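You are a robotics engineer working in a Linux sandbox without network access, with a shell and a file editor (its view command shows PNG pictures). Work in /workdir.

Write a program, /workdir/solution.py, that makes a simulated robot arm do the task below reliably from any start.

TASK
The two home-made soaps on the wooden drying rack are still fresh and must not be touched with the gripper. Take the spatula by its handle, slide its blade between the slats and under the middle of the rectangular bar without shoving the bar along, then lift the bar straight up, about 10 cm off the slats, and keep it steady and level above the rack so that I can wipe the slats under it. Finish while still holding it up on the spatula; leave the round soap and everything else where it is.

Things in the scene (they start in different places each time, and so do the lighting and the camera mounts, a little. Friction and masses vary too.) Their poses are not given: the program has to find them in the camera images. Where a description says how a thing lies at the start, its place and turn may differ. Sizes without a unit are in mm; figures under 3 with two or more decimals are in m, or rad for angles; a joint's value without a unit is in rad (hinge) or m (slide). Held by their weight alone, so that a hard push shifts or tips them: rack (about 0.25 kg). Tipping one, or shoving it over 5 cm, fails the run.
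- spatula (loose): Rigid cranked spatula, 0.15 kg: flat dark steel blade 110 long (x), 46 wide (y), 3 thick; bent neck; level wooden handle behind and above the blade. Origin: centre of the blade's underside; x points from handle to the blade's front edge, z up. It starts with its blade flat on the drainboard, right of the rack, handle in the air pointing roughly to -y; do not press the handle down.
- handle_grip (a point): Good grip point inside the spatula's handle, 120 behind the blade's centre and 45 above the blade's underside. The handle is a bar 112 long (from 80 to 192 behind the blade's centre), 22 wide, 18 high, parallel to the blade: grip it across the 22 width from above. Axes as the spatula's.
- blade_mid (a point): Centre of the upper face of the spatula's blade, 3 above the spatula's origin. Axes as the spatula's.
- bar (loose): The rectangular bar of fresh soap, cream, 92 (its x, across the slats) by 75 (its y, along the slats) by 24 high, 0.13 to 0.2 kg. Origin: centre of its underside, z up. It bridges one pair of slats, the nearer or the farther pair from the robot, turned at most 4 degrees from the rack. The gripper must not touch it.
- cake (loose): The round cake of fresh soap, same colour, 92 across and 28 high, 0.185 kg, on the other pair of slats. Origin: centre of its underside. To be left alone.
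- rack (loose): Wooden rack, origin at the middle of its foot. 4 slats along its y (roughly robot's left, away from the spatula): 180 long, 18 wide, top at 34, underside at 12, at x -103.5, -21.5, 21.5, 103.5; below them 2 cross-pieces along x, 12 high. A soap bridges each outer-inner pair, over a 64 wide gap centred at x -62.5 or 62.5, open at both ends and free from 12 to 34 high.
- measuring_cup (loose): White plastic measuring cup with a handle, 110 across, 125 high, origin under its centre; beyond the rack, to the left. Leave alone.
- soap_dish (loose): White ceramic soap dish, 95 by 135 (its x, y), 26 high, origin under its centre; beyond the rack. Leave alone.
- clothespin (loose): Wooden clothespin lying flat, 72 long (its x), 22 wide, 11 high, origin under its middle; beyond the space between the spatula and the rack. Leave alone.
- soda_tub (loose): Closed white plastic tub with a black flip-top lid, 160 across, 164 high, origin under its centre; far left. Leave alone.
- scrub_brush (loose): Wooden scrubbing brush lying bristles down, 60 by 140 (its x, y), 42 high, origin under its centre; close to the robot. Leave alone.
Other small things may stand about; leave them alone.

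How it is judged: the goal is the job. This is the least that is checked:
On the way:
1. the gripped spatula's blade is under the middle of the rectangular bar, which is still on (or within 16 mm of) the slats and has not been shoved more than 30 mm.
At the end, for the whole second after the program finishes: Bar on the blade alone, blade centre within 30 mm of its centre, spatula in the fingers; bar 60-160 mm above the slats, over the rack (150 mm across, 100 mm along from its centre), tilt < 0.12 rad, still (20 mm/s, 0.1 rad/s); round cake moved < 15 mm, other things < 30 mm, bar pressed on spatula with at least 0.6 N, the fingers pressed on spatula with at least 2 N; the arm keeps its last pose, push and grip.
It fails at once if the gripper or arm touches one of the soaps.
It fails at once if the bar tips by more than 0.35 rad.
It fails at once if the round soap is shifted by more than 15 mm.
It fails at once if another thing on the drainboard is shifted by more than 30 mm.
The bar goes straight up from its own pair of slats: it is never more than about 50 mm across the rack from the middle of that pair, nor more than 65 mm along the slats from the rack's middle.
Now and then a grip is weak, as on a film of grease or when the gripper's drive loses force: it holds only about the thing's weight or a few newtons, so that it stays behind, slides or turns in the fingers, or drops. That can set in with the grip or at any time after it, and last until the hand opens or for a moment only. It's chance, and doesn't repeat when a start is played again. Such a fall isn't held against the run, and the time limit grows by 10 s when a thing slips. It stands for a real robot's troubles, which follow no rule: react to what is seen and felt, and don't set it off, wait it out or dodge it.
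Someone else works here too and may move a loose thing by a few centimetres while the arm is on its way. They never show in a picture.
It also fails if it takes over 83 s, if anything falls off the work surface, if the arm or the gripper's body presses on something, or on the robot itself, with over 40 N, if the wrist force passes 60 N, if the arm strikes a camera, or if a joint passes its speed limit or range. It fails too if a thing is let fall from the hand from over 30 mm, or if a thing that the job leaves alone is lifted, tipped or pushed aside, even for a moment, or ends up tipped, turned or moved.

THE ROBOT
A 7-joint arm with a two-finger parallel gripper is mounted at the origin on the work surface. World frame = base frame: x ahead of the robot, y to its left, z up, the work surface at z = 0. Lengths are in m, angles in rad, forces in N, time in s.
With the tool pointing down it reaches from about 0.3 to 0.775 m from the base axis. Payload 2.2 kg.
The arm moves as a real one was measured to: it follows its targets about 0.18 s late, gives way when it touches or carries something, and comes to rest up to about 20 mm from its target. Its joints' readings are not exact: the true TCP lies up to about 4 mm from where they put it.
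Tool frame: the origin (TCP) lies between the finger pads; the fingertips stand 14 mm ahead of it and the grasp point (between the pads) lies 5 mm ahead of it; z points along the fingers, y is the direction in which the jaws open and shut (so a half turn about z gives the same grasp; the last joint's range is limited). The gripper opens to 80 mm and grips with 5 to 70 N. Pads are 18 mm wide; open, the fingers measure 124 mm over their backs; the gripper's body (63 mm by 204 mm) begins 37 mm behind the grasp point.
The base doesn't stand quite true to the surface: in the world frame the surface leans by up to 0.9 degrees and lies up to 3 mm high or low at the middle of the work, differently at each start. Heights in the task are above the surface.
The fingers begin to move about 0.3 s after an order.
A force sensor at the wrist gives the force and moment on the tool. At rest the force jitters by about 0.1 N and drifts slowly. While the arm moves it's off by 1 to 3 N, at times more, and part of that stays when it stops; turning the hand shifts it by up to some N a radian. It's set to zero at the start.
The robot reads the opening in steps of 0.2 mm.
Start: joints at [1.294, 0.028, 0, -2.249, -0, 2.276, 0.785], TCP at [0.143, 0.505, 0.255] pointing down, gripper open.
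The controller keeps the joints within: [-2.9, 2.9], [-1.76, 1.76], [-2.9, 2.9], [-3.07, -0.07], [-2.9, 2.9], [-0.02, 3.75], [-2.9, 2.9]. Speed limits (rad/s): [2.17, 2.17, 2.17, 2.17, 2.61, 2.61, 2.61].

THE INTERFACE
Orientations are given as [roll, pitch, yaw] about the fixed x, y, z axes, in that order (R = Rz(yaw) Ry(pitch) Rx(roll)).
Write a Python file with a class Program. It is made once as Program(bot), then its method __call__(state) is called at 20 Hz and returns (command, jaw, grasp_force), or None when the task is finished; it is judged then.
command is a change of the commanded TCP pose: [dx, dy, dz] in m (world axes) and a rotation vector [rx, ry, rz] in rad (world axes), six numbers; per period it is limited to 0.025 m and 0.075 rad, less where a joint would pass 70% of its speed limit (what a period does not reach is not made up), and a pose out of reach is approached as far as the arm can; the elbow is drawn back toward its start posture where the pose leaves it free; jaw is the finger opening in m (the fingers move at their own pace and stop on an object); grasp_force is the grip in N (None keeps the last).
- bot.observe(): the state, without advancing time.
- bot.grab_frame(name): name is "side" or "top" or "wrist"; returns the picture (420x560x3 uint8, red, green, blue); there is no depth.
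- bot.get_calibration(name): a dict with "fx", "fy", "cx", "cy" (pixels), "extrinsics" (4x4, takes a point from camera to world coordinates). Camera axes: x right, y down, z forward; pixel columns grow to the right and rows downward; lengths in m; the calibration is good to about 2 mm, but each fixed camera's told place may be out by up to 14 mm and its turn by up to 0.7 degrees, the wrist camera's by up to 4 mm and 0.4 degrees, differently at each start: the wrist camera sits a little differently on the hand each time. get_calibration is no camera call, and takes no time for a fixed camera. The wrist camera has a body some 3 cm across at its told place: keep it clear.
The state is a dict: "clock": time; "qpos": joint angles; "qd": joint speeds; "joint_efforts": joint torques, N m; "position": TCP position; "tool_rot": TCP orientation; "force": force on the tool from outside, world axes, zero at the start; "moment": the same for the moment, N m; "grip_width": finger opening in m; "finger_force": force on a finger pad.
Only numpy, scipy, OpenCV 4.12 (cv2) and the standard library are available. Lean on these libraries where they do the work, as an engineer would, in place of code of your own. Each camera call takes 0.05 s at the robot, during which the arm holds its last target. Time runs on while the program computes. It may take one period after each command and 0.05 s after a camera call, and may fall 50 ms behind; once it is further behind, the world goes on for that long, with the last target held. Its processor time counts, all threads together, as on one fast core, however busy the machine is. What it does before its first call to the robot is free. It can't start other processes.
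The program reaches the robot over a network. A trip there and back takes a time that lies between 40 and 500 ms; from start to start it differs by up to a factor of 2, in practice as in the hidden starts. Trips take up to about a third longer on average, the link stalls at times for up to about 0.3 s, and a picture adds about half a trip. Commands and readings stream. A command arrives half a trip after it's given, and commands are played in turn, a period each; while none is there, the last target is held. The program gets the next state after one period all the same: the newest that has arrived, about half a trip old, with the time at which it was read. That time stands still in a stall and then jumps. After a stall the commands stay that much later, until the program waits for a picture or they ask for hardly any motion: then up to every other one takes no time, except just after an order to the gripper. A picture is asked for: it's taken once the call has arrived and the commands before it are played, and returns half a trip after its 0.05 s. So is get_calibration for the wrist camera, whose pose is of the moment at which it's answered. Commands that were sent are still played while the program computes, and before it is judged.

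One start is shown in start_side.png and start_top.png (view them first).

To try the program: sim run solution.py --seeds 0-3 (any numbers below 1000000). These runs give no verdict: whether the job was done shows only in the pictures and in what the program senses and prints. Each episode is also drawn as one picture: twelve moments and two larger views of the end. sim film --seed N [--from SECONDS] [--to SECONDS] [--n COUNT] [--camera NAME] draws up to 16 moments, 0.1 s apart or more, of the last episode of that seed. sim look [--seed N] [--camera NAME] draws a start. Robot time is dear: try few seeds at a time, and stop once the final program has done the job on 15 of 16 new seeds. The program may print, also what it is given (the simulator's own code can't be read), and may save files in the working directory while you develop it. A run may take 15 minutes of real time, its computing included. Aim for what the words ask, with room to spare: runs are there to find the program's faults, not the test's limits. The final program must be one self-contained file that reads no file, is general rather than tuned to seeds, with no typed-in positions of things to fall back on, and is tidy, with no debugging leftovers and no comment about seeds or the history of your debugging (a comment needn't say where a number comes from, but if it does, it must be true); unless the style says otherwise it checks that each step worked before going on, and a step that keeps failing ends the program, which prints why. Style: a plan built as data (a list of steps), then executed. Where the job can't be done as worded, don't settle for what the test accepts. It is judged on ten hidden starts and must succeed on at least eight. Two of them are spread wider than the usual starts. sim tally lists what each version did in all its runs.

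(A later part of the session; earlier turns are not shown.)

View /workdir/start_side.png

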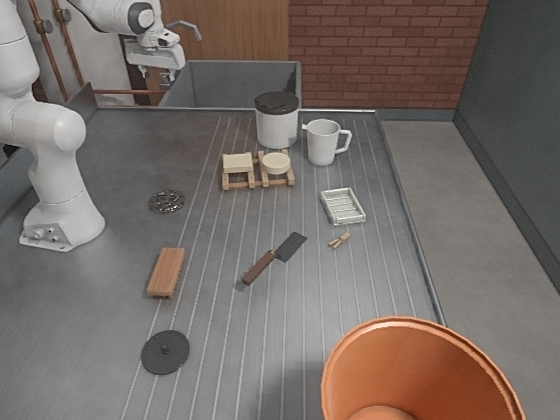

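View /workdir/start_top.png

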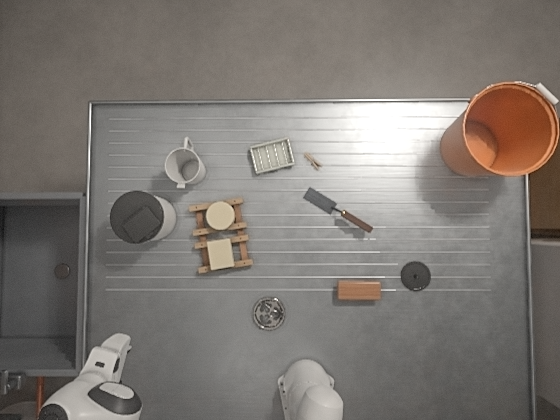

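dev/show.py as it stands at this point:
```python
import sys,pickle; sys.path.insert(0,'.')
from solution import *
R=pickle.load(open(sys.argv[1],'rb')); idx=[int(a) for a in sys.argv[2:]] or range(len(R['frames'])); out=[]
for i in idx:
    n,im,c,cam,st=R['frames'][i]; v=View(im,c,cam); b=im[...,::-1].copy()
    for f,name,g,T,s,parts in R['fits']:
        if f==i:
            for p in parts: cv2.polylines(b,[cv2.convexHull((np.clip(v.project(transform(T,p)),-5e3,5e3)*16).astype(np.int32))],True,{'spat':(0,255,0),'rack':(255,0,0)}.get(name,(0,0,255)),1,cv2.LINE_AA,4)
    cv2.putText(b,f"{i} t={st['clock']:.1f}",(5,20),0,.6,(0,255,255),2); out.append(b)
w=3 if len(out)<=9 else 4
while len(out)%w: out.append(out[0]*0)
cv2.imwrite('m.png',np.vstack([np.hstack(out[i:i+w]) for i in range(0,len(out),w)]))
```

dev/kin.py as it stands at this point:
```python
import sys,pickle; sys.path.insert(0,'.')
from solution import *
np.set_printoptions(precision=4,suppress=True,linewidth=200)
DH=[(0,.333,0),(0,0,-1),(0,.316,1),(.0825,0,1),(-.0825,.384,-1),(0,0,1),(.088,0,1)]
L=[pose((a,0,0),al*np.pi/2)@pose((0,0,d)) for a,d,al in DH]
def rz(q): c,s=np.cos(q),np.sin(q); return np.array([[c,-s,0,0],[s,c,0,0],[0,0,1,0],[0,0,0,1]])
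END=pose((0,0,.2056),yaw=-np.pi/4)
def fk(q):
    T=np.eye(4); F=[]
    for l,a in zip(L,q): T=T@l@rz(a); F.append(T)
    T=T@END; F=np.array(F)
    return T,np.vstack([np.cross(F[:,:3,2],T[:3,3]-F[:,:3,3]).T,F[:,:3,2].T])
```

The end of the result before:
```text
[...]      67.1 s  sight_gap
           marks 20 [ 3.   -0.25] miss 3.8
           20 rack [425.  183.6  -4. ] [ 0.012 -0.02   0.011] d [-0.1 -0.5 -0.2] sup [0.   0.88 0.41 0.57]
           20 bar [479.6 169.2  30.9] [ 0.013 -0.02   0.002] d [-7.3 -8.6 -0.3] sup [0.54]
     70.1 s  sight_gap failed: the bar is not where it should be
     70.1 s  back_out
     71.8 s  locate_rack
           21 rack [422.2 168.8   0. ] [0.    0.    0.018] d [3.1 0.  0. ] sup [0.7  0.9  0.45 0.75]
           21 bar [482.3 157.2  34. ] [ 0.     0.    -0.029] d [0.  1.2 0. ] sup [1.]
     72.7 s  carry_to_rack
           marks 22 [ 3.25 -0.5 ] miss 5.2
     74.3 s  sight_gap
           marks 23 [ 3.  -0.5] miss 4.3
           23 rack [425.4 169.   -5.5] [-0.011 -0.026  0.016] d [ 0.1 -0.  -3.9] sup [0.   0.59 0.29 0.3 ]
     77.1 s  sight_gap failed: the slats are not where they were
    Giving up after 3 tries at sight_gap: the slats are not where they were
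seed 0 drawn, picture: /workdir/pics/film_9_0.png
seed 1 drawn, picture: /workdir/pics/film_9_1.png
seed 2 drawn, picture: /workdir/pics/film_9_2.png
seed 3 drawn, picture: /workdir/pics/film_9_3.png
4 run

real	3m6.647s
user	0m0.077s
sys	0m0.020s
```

```bash
cd /workdir; mkdir -p keep; cp data/run_40620.pkl keep/a0.pkl; cp data/run_31714.pkl keep/a1.pkl; cp data/run_21453.pkl keep/a2.pkl; cp data/run_7469.pkl keep/a3.pkl; ls data; python3 dev/show.py keep/a3.pkl 2 5 8 9 11 13 14 20 23
```

View /workdir/m.png

View /workdir/pics/film_9_0.png

View /workdir/pics/film_9_1.png

```text
j.pkl
probe0.pkl
run_21453.pkl
run_31714.pkl
run_584802.pkl
run_7469.pkl
s0a.pkl
cp: cannot stat 'data/run_40620.pkl': No such file or directory
```

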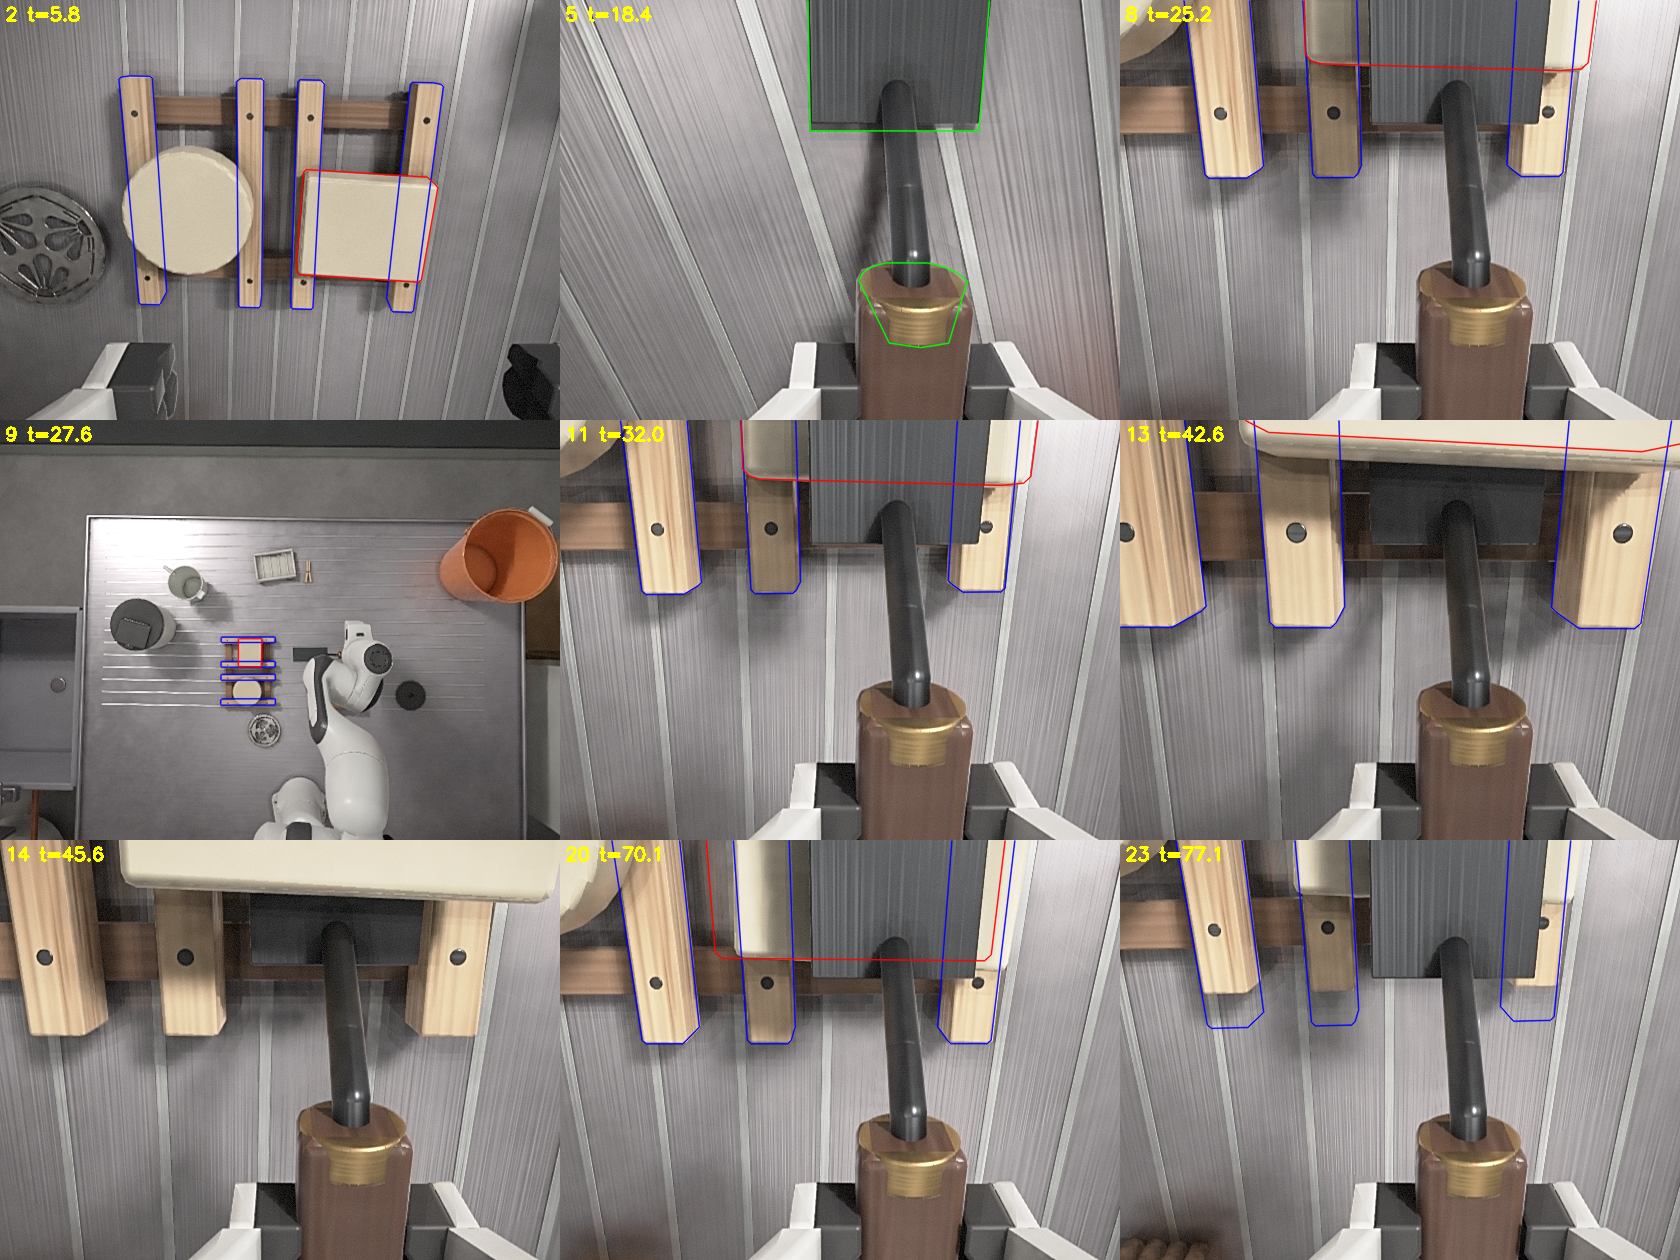

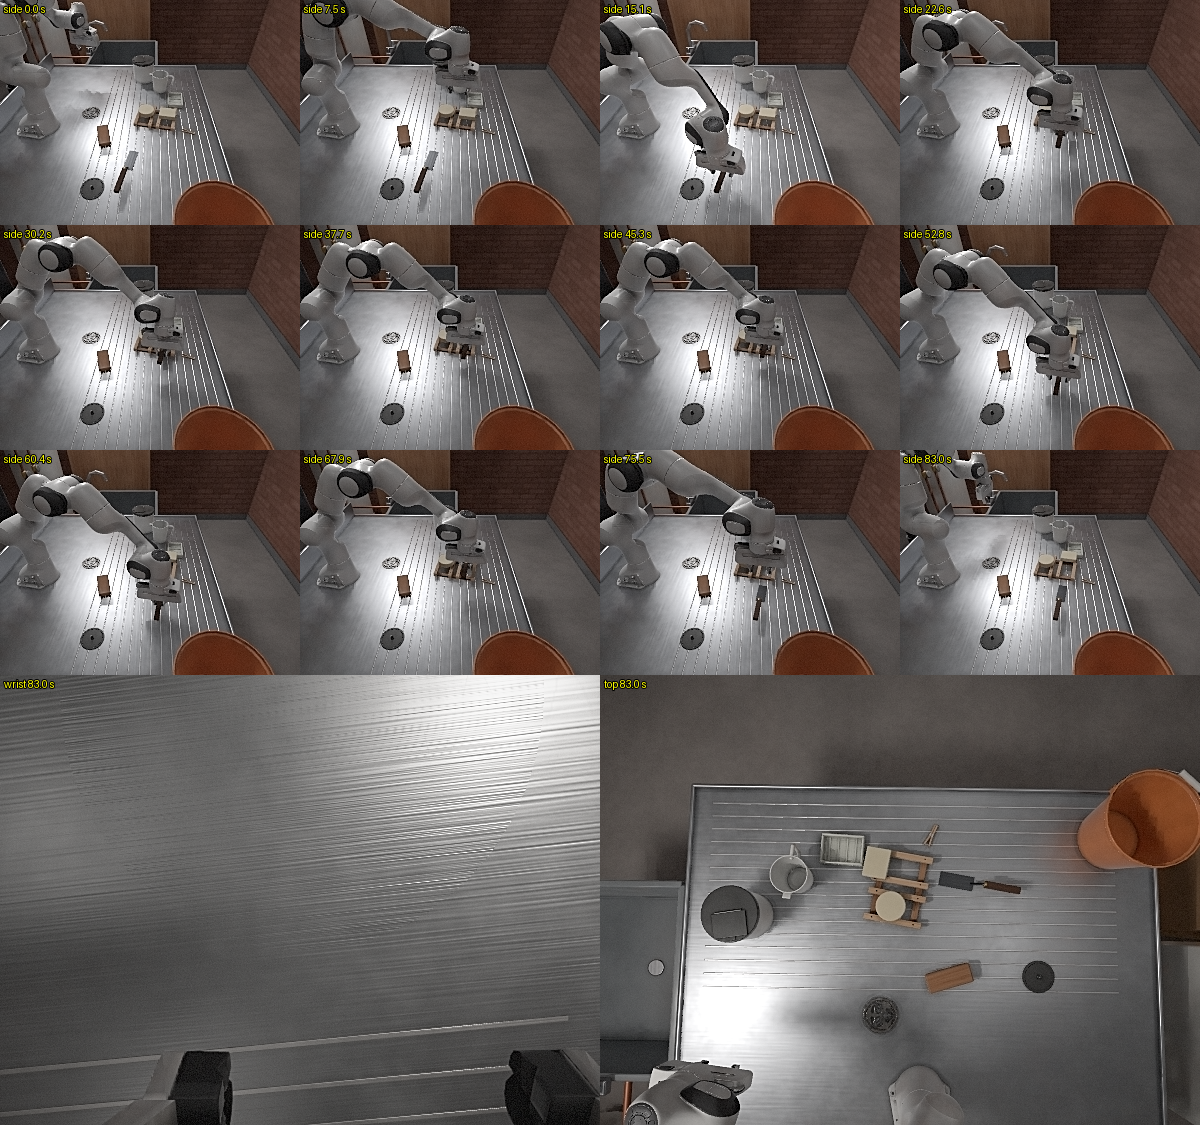

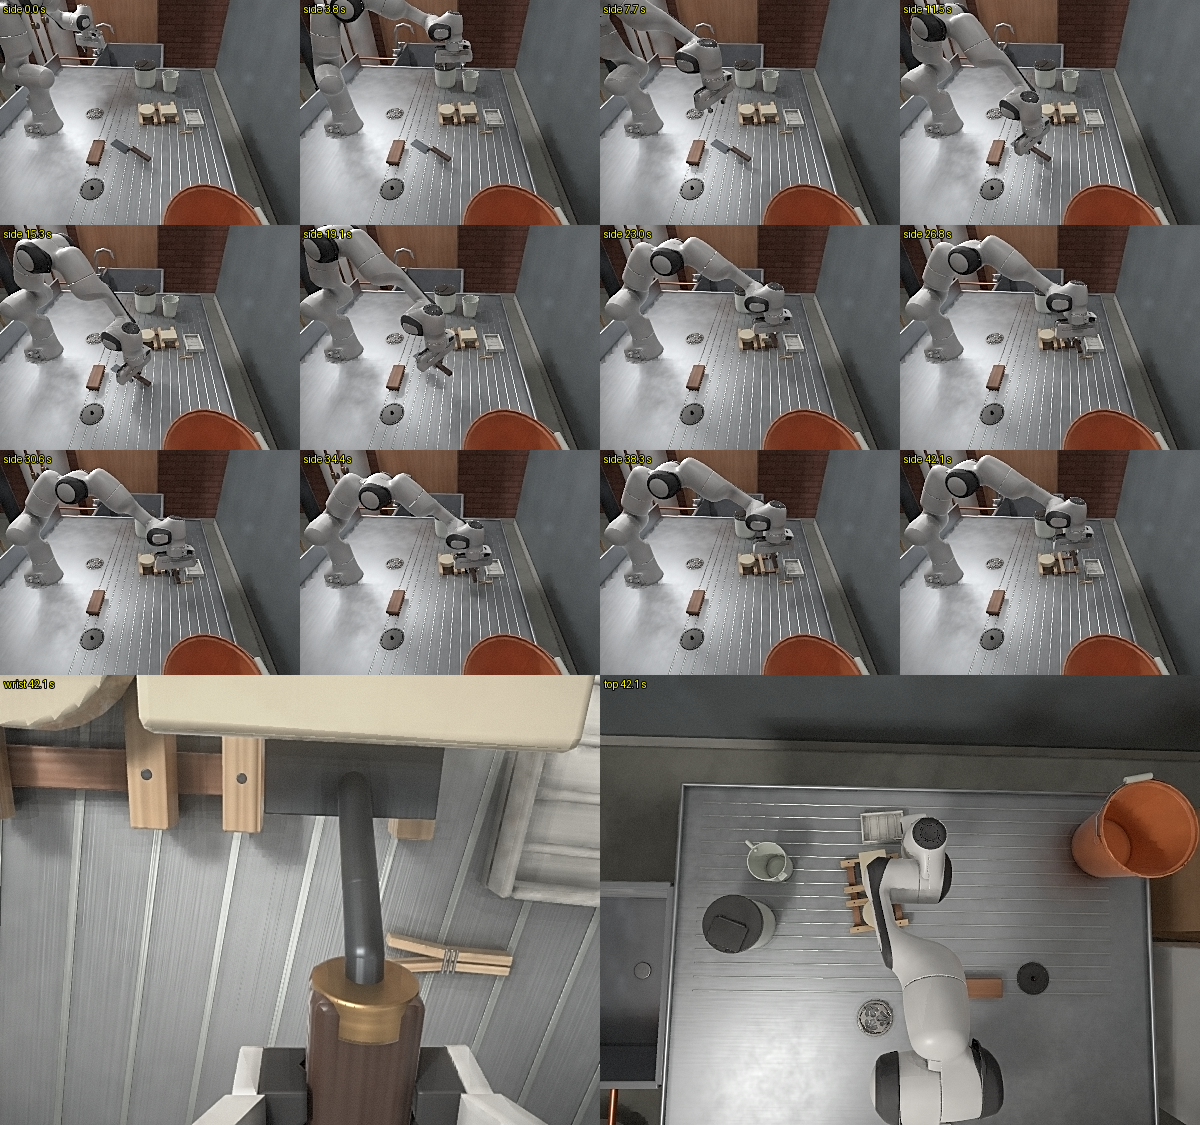

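```bash
cd /workdir; cat > dev/t12.py <<'E'
from kin import *
sets=[]
for fn in ['keep/a1.pkl','keep/a2.pkl','keep/a3.pkl','data/s0a.pkl']:
    R=pickle.load(open(fn,'rb')); obs=[]; M=None; init={}
    for f,name,g,T,s,_ in R['fits']:
        n,im,c,cam,st=R['frames'][f]
        if n!='wrist' or name=='bar' or f>14 or np.sort(s)[-2]<.55 or (name=='spat' and st['grip_width']<.03): continue
        tool=pose(st['position'],*st['tool_rot']); v=View(im,c,cam)
        if M is None: M=np.linalg.inv(tool)@cam
        if name=='spat' and fn=='keep/a2.pkl' and f<5: continue
        if name=='rack' and st['grip_width']<.03: v.hide(transform(tool,box((.05,0,.03),(.2,.048,.05))))
        parts=RACK if name=='rack' else SPATULA if tool[2,3]>.2 else SPATULA_CLOSE
        T,_=fit(v,parts,T,np.array([.01,.01,.01,.1,.1,.05]),spans=(4,3))
        P,N,Ed,fo=map(np.concatenate,zip(*[find_edges(v,p,T,2) for p in parts])); obs.append((name,tool,P[fo],N[fo],Ed[fo],T,cam)); init[name]=T
    sets.append((M,obs,init))
def K(x): return np.array([[c['fx']*(1+x[0]),0,c['cx']+455*x[2]],[0,c['fy']*(1+x[0]+x[1]),c['cy']+455*x[3]],[0,0,1]])
c=R['frames'][1][2]
def r1(k,cam,T,P,N,Ed,k1=0):
    q=transform(np.linalg.inv(cam)@T,P); q=q/q[:,2:]; q[:,:2]*=1+k1*(q[:,:2]**2).sum(1,keepdims=True); return np.sum(((q@k.T)[:,:2]-Ed)*N,1)
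# single views
for M,obs,init in sets:
    for name,tool,P,N,Ed,T,cam in obs:
        if name=='rack' and tool[2,3]>.2:
            o=least_squares(lambda x:r1(K([0,0,x[6],x[7]]),cam,displaced(T,x[:6]),P,N,Ed),np.zeros(8),loss='soft_l1'); print('single',o.x[6:]*455,o.fun.std())
def res(x,w):
    x=x*w; out=[]
    for i,(M,obs,init) in enumerate(sets):
        y=x[8+i*18:26+i*18]; Mx=M@displaced(np.eye(4),np.r_[0,0,0,x[5:8]])@displaced(np.eye(4),y[:6]); T={'rack':displaced(init['rack'],y[6:12]),'spat':displaced(init['spat'],y[12:18])}
        for name,tool,P,N,Ed,_,_ in obs: out.append(r1(K(x),tool@Mx,T[name],P,N,Ed,x[4]))
        out.append(np.r_[y[:3]/.003,y[3:6]/.005]*6); rel=np.linalg.inv(T['rack'])@T['spat']; out.append(np.r_[rel[2,3]/.0015,rel[:2,2]/.004]*6)
    return out
for name,idx in(('none',[]),('pp',[2,3]),('rot',[5,6,7]),('pp+rot',[2,3,5,6,7]),('f',[0,1]),('all',range(8))):
    w=np.ones(80); w[:8]=0; w[list(idx)]=1
    o=least_squares(lambda x:np.r_[np.concatenate(res(x,w)),x*1e-3],np.zeros(80)); x=o.x
    print(name,round(o.cost),x[:8]*1e3); print('   ',np.array([angles(displaced(sets[i][2]['rack'],x[14+i*18:20+i*18]))[:2] for i in range(4)]).ravel())
E
OMP_NUM_THREADS=1 python3 dev/t12.py
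```

```text
single [ 1.6396 -6.6427] 0.4012686471943099
single [-2.783  -2.7735] 0.48364477368738445
single [-9.3581 -3.5349] 0.7023611289334997
single [ 1.0352 -4.1168] 0.5029676371832602
none 5759 [0. 0. 0. 0. 0. 0. 0. 0.]
    [ 0.0017  0.0167  0.0083 -0.0136  0.0069 -0.016   0.0067 -0.0141]
pp 2997 [  0.       0.     -15.8648  32.0543   0.       0.      -0.      -0.    ]
    [ 0.0022  0.0198  0.0092 -0.0096  0.0052 -0.0117  0.0062 -0.0096]
rot 2979 [ 0.      0.      0.      0.      0.     31.323  15.244  -3.7641]
    [ 0.0054  0.0182  0.0101 -0.0131  0.0115 -0.0204  0.0057 -0.0167]
pp+rot 2859 [  0.       0.     -12.4973  15.2134   0.      17.5913   2.799   -4.6151]
    [ 0.0051  0.0209  0.0106 -0.0083  0.0074 -0.0132  0.0071 -0.0112]
f 5504 [-7.6258 -7.4184  0.      0.     -0.      0.     -0.      0.    ]
    [ 0.0029  0.0202  0.0068 -0.0097  0.0046 -0.0135  0.0097 -0.0132]
all 2593 [-11.7857  -0.1192 -11.9753  15.2512 -21.4567  17.8022   3.7423  -3.6872]
    [ 0.0123  0.0253  0.013  -0.0032  0.0092 -0.0107  0.0133 -0.0124]
```

```bash
cd /workdir; cat > dev/t13.py <<'E'
from kin import *
sets=[]
def dirs(log,t):
    Q=np.array([l[0]['qpos'] for l in log if l[0]['clock']<=t+1e-6]); s=np.zeros(7)
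    for d in np.diff(Q,axis=0): s=np.clip(s+d/.004,-1,1)
    return s
for fn in sys.argv[1:]:
    R=pickle.load(open(fn,'rb')); obs=[]; M=None; init={}
    moved=[f for f,name,g,T,s,_ in R['fits'] if name=='spat' and s.min()<.5]
    for f,name,g,T,s,_ in R['fits']:
        n,im,c,cam,st=R['frames'][f]
        if n!='wrist' or name=='bar' or f>14 or np.sort(s)[-2]<.55 or (name=='spat' and st['grip_width']<.03): continue
        tool=pose(st['position'],*st['tool_rot']); v=View(im,c,cam)
        if M is None: M=np.linalg.inv(tool)@cam
        if name=='spat' and moved and f<=moved[0]<9 and 's0a' not in fn: continue
        if name=='rack' and st['grip_width']<.03: v.hide(transform(tool,box((.05,0,.03),(.2,.048,.05))))
        parts=RACK if name=='rack' else SPATULA if tool[2,3]>.2 else SPATULA_CLOSE
        T,_=fit(v,parts,T,np.array([.01,.01,.01,.1,.1,.05]),spans=(4,3))
        P,N,Ed,fo=map(np.concatenate,zip(*[find_edges(v,p,T,2) for p in parts])); obs.append((name,tool,P[fo],N[fo],Ed[fo],fk(st['qpos'])[1],dirs(R['log'],st['clock']),st['joint_efforts'])); init[name]=T
    if 's0a' in fn:
        log,sh=pickle.load(open('data/probe0.pkl','rb'))
        for i,name,g in((3,'rack',pose((-.003,-.012,.004))),(6,'spat',pose((-.003,-.008,0))),(7,'spat',pose((-.008,-.002,0))),(8,'spat',pose((-.005,.003,0)))):
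            n,im,c,st=sh[i]; v=View(im,c,c['extrinsics']); parts=RACK if name=='rack' else SPATULA; T,s=fit(v,parts,g@init[name],LYING)
            P,N,Ed,fo=map(np.concatenate,zip(*[find_edges(v,p,T,2) for p in parts])); obs.append((name,pose(st['position'],*st['tool_rot']),P[fo],N[fo],Ed[fo],fk(st['qpos'])[1],dirs(log,st['clock']),st['joint_efforts']))
    sets.append((M,obs,init))
c=R['frames'][2][2]; K=np.array([[c['fx'],0,c['cx']],[0,c['fy'],c['cy']],[0,0,1]]); G=24; NS=len(sets); n=G+25*NS
def res(x,w):
    x=x*w; out=[]
    for i,(M,obs,init) in enumerate(sets):
        y=x[G+i*25:G+25+i*25]; Mx=M@displaced(np.eye(4),np.r_[0,0,0,x[:3]])@displaced(np.eye(4),y[:6]); T={'rack':displaced(init['rack'],y[6:12]),'spat':displaced(init['spat'],y[12:18])}
        for name,tool,P,N,Ed,J,s,ef in obs:
            cam=displaced(tool,J@(x[3:10]+y[18:]-x[10:17]*s-x[17:24]*ef))@Mx; q=transform(np.linalg.inv(cam)@T[name],P)@K.T; out.append(np.sum((q[:,:2]/q[:,2:]-Ed)*N,1))
        out.append(np.r_[y[:3]/.003,y[3:6]/.005,y[18:]/.003]*5); rel=np.linalg.inv(T['rack'])@T['spat']; out.append(np.r_[rel[2,3]/.0015,rel[:2,2]/.004]*5)
    return out
for name,idx in(('none',[]),('cam',range(3)),('offs',range(3,10)),('backlash',range(10,17)),('elastic',range(17,24)),('bl+cam',[0,1,2,*range(10,17)])):
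    w=np.ones(n); w[:G]=0; w[list(idx)]=1
    o=least_squares(lambda x:np.r_[np.concatenate(res(x,w)),x*100*(np.arange(n)<G)],np.zeros(n),max_nfev=6); x=o.x
    print(name,round(o.cost),x[list(idx)]*1e3)
E
OMP_NUM_THREADS=1 python3 dev/t13.py keep/a1.pkl keep/a2.pkl keep/a3.pkl data/s0a.pkl
```

```text
none 3411 []
cam 2055 [ 19.6954  13.1323 -20.8439]
offs 770 [ -5.8857   4.9411   2.8959   1.2872  27.4181  -0.4721 -48.5868]
backlash 3256 [ 0.0729  0.5101  0.2293  0.7987 -0.3384 -0.3869 -0.4474]
elastic 3001 [ 2.0696 -0.0754  0.9424 -0.0631 -3.0182 -0.9231 -1.6525]
bl+cam 1693 [ 22.6426  12.2202 -23.7509   0.1575   0.4065  -0.5405   0.9812  -0.5334  -1.1605  -1.5035]
```

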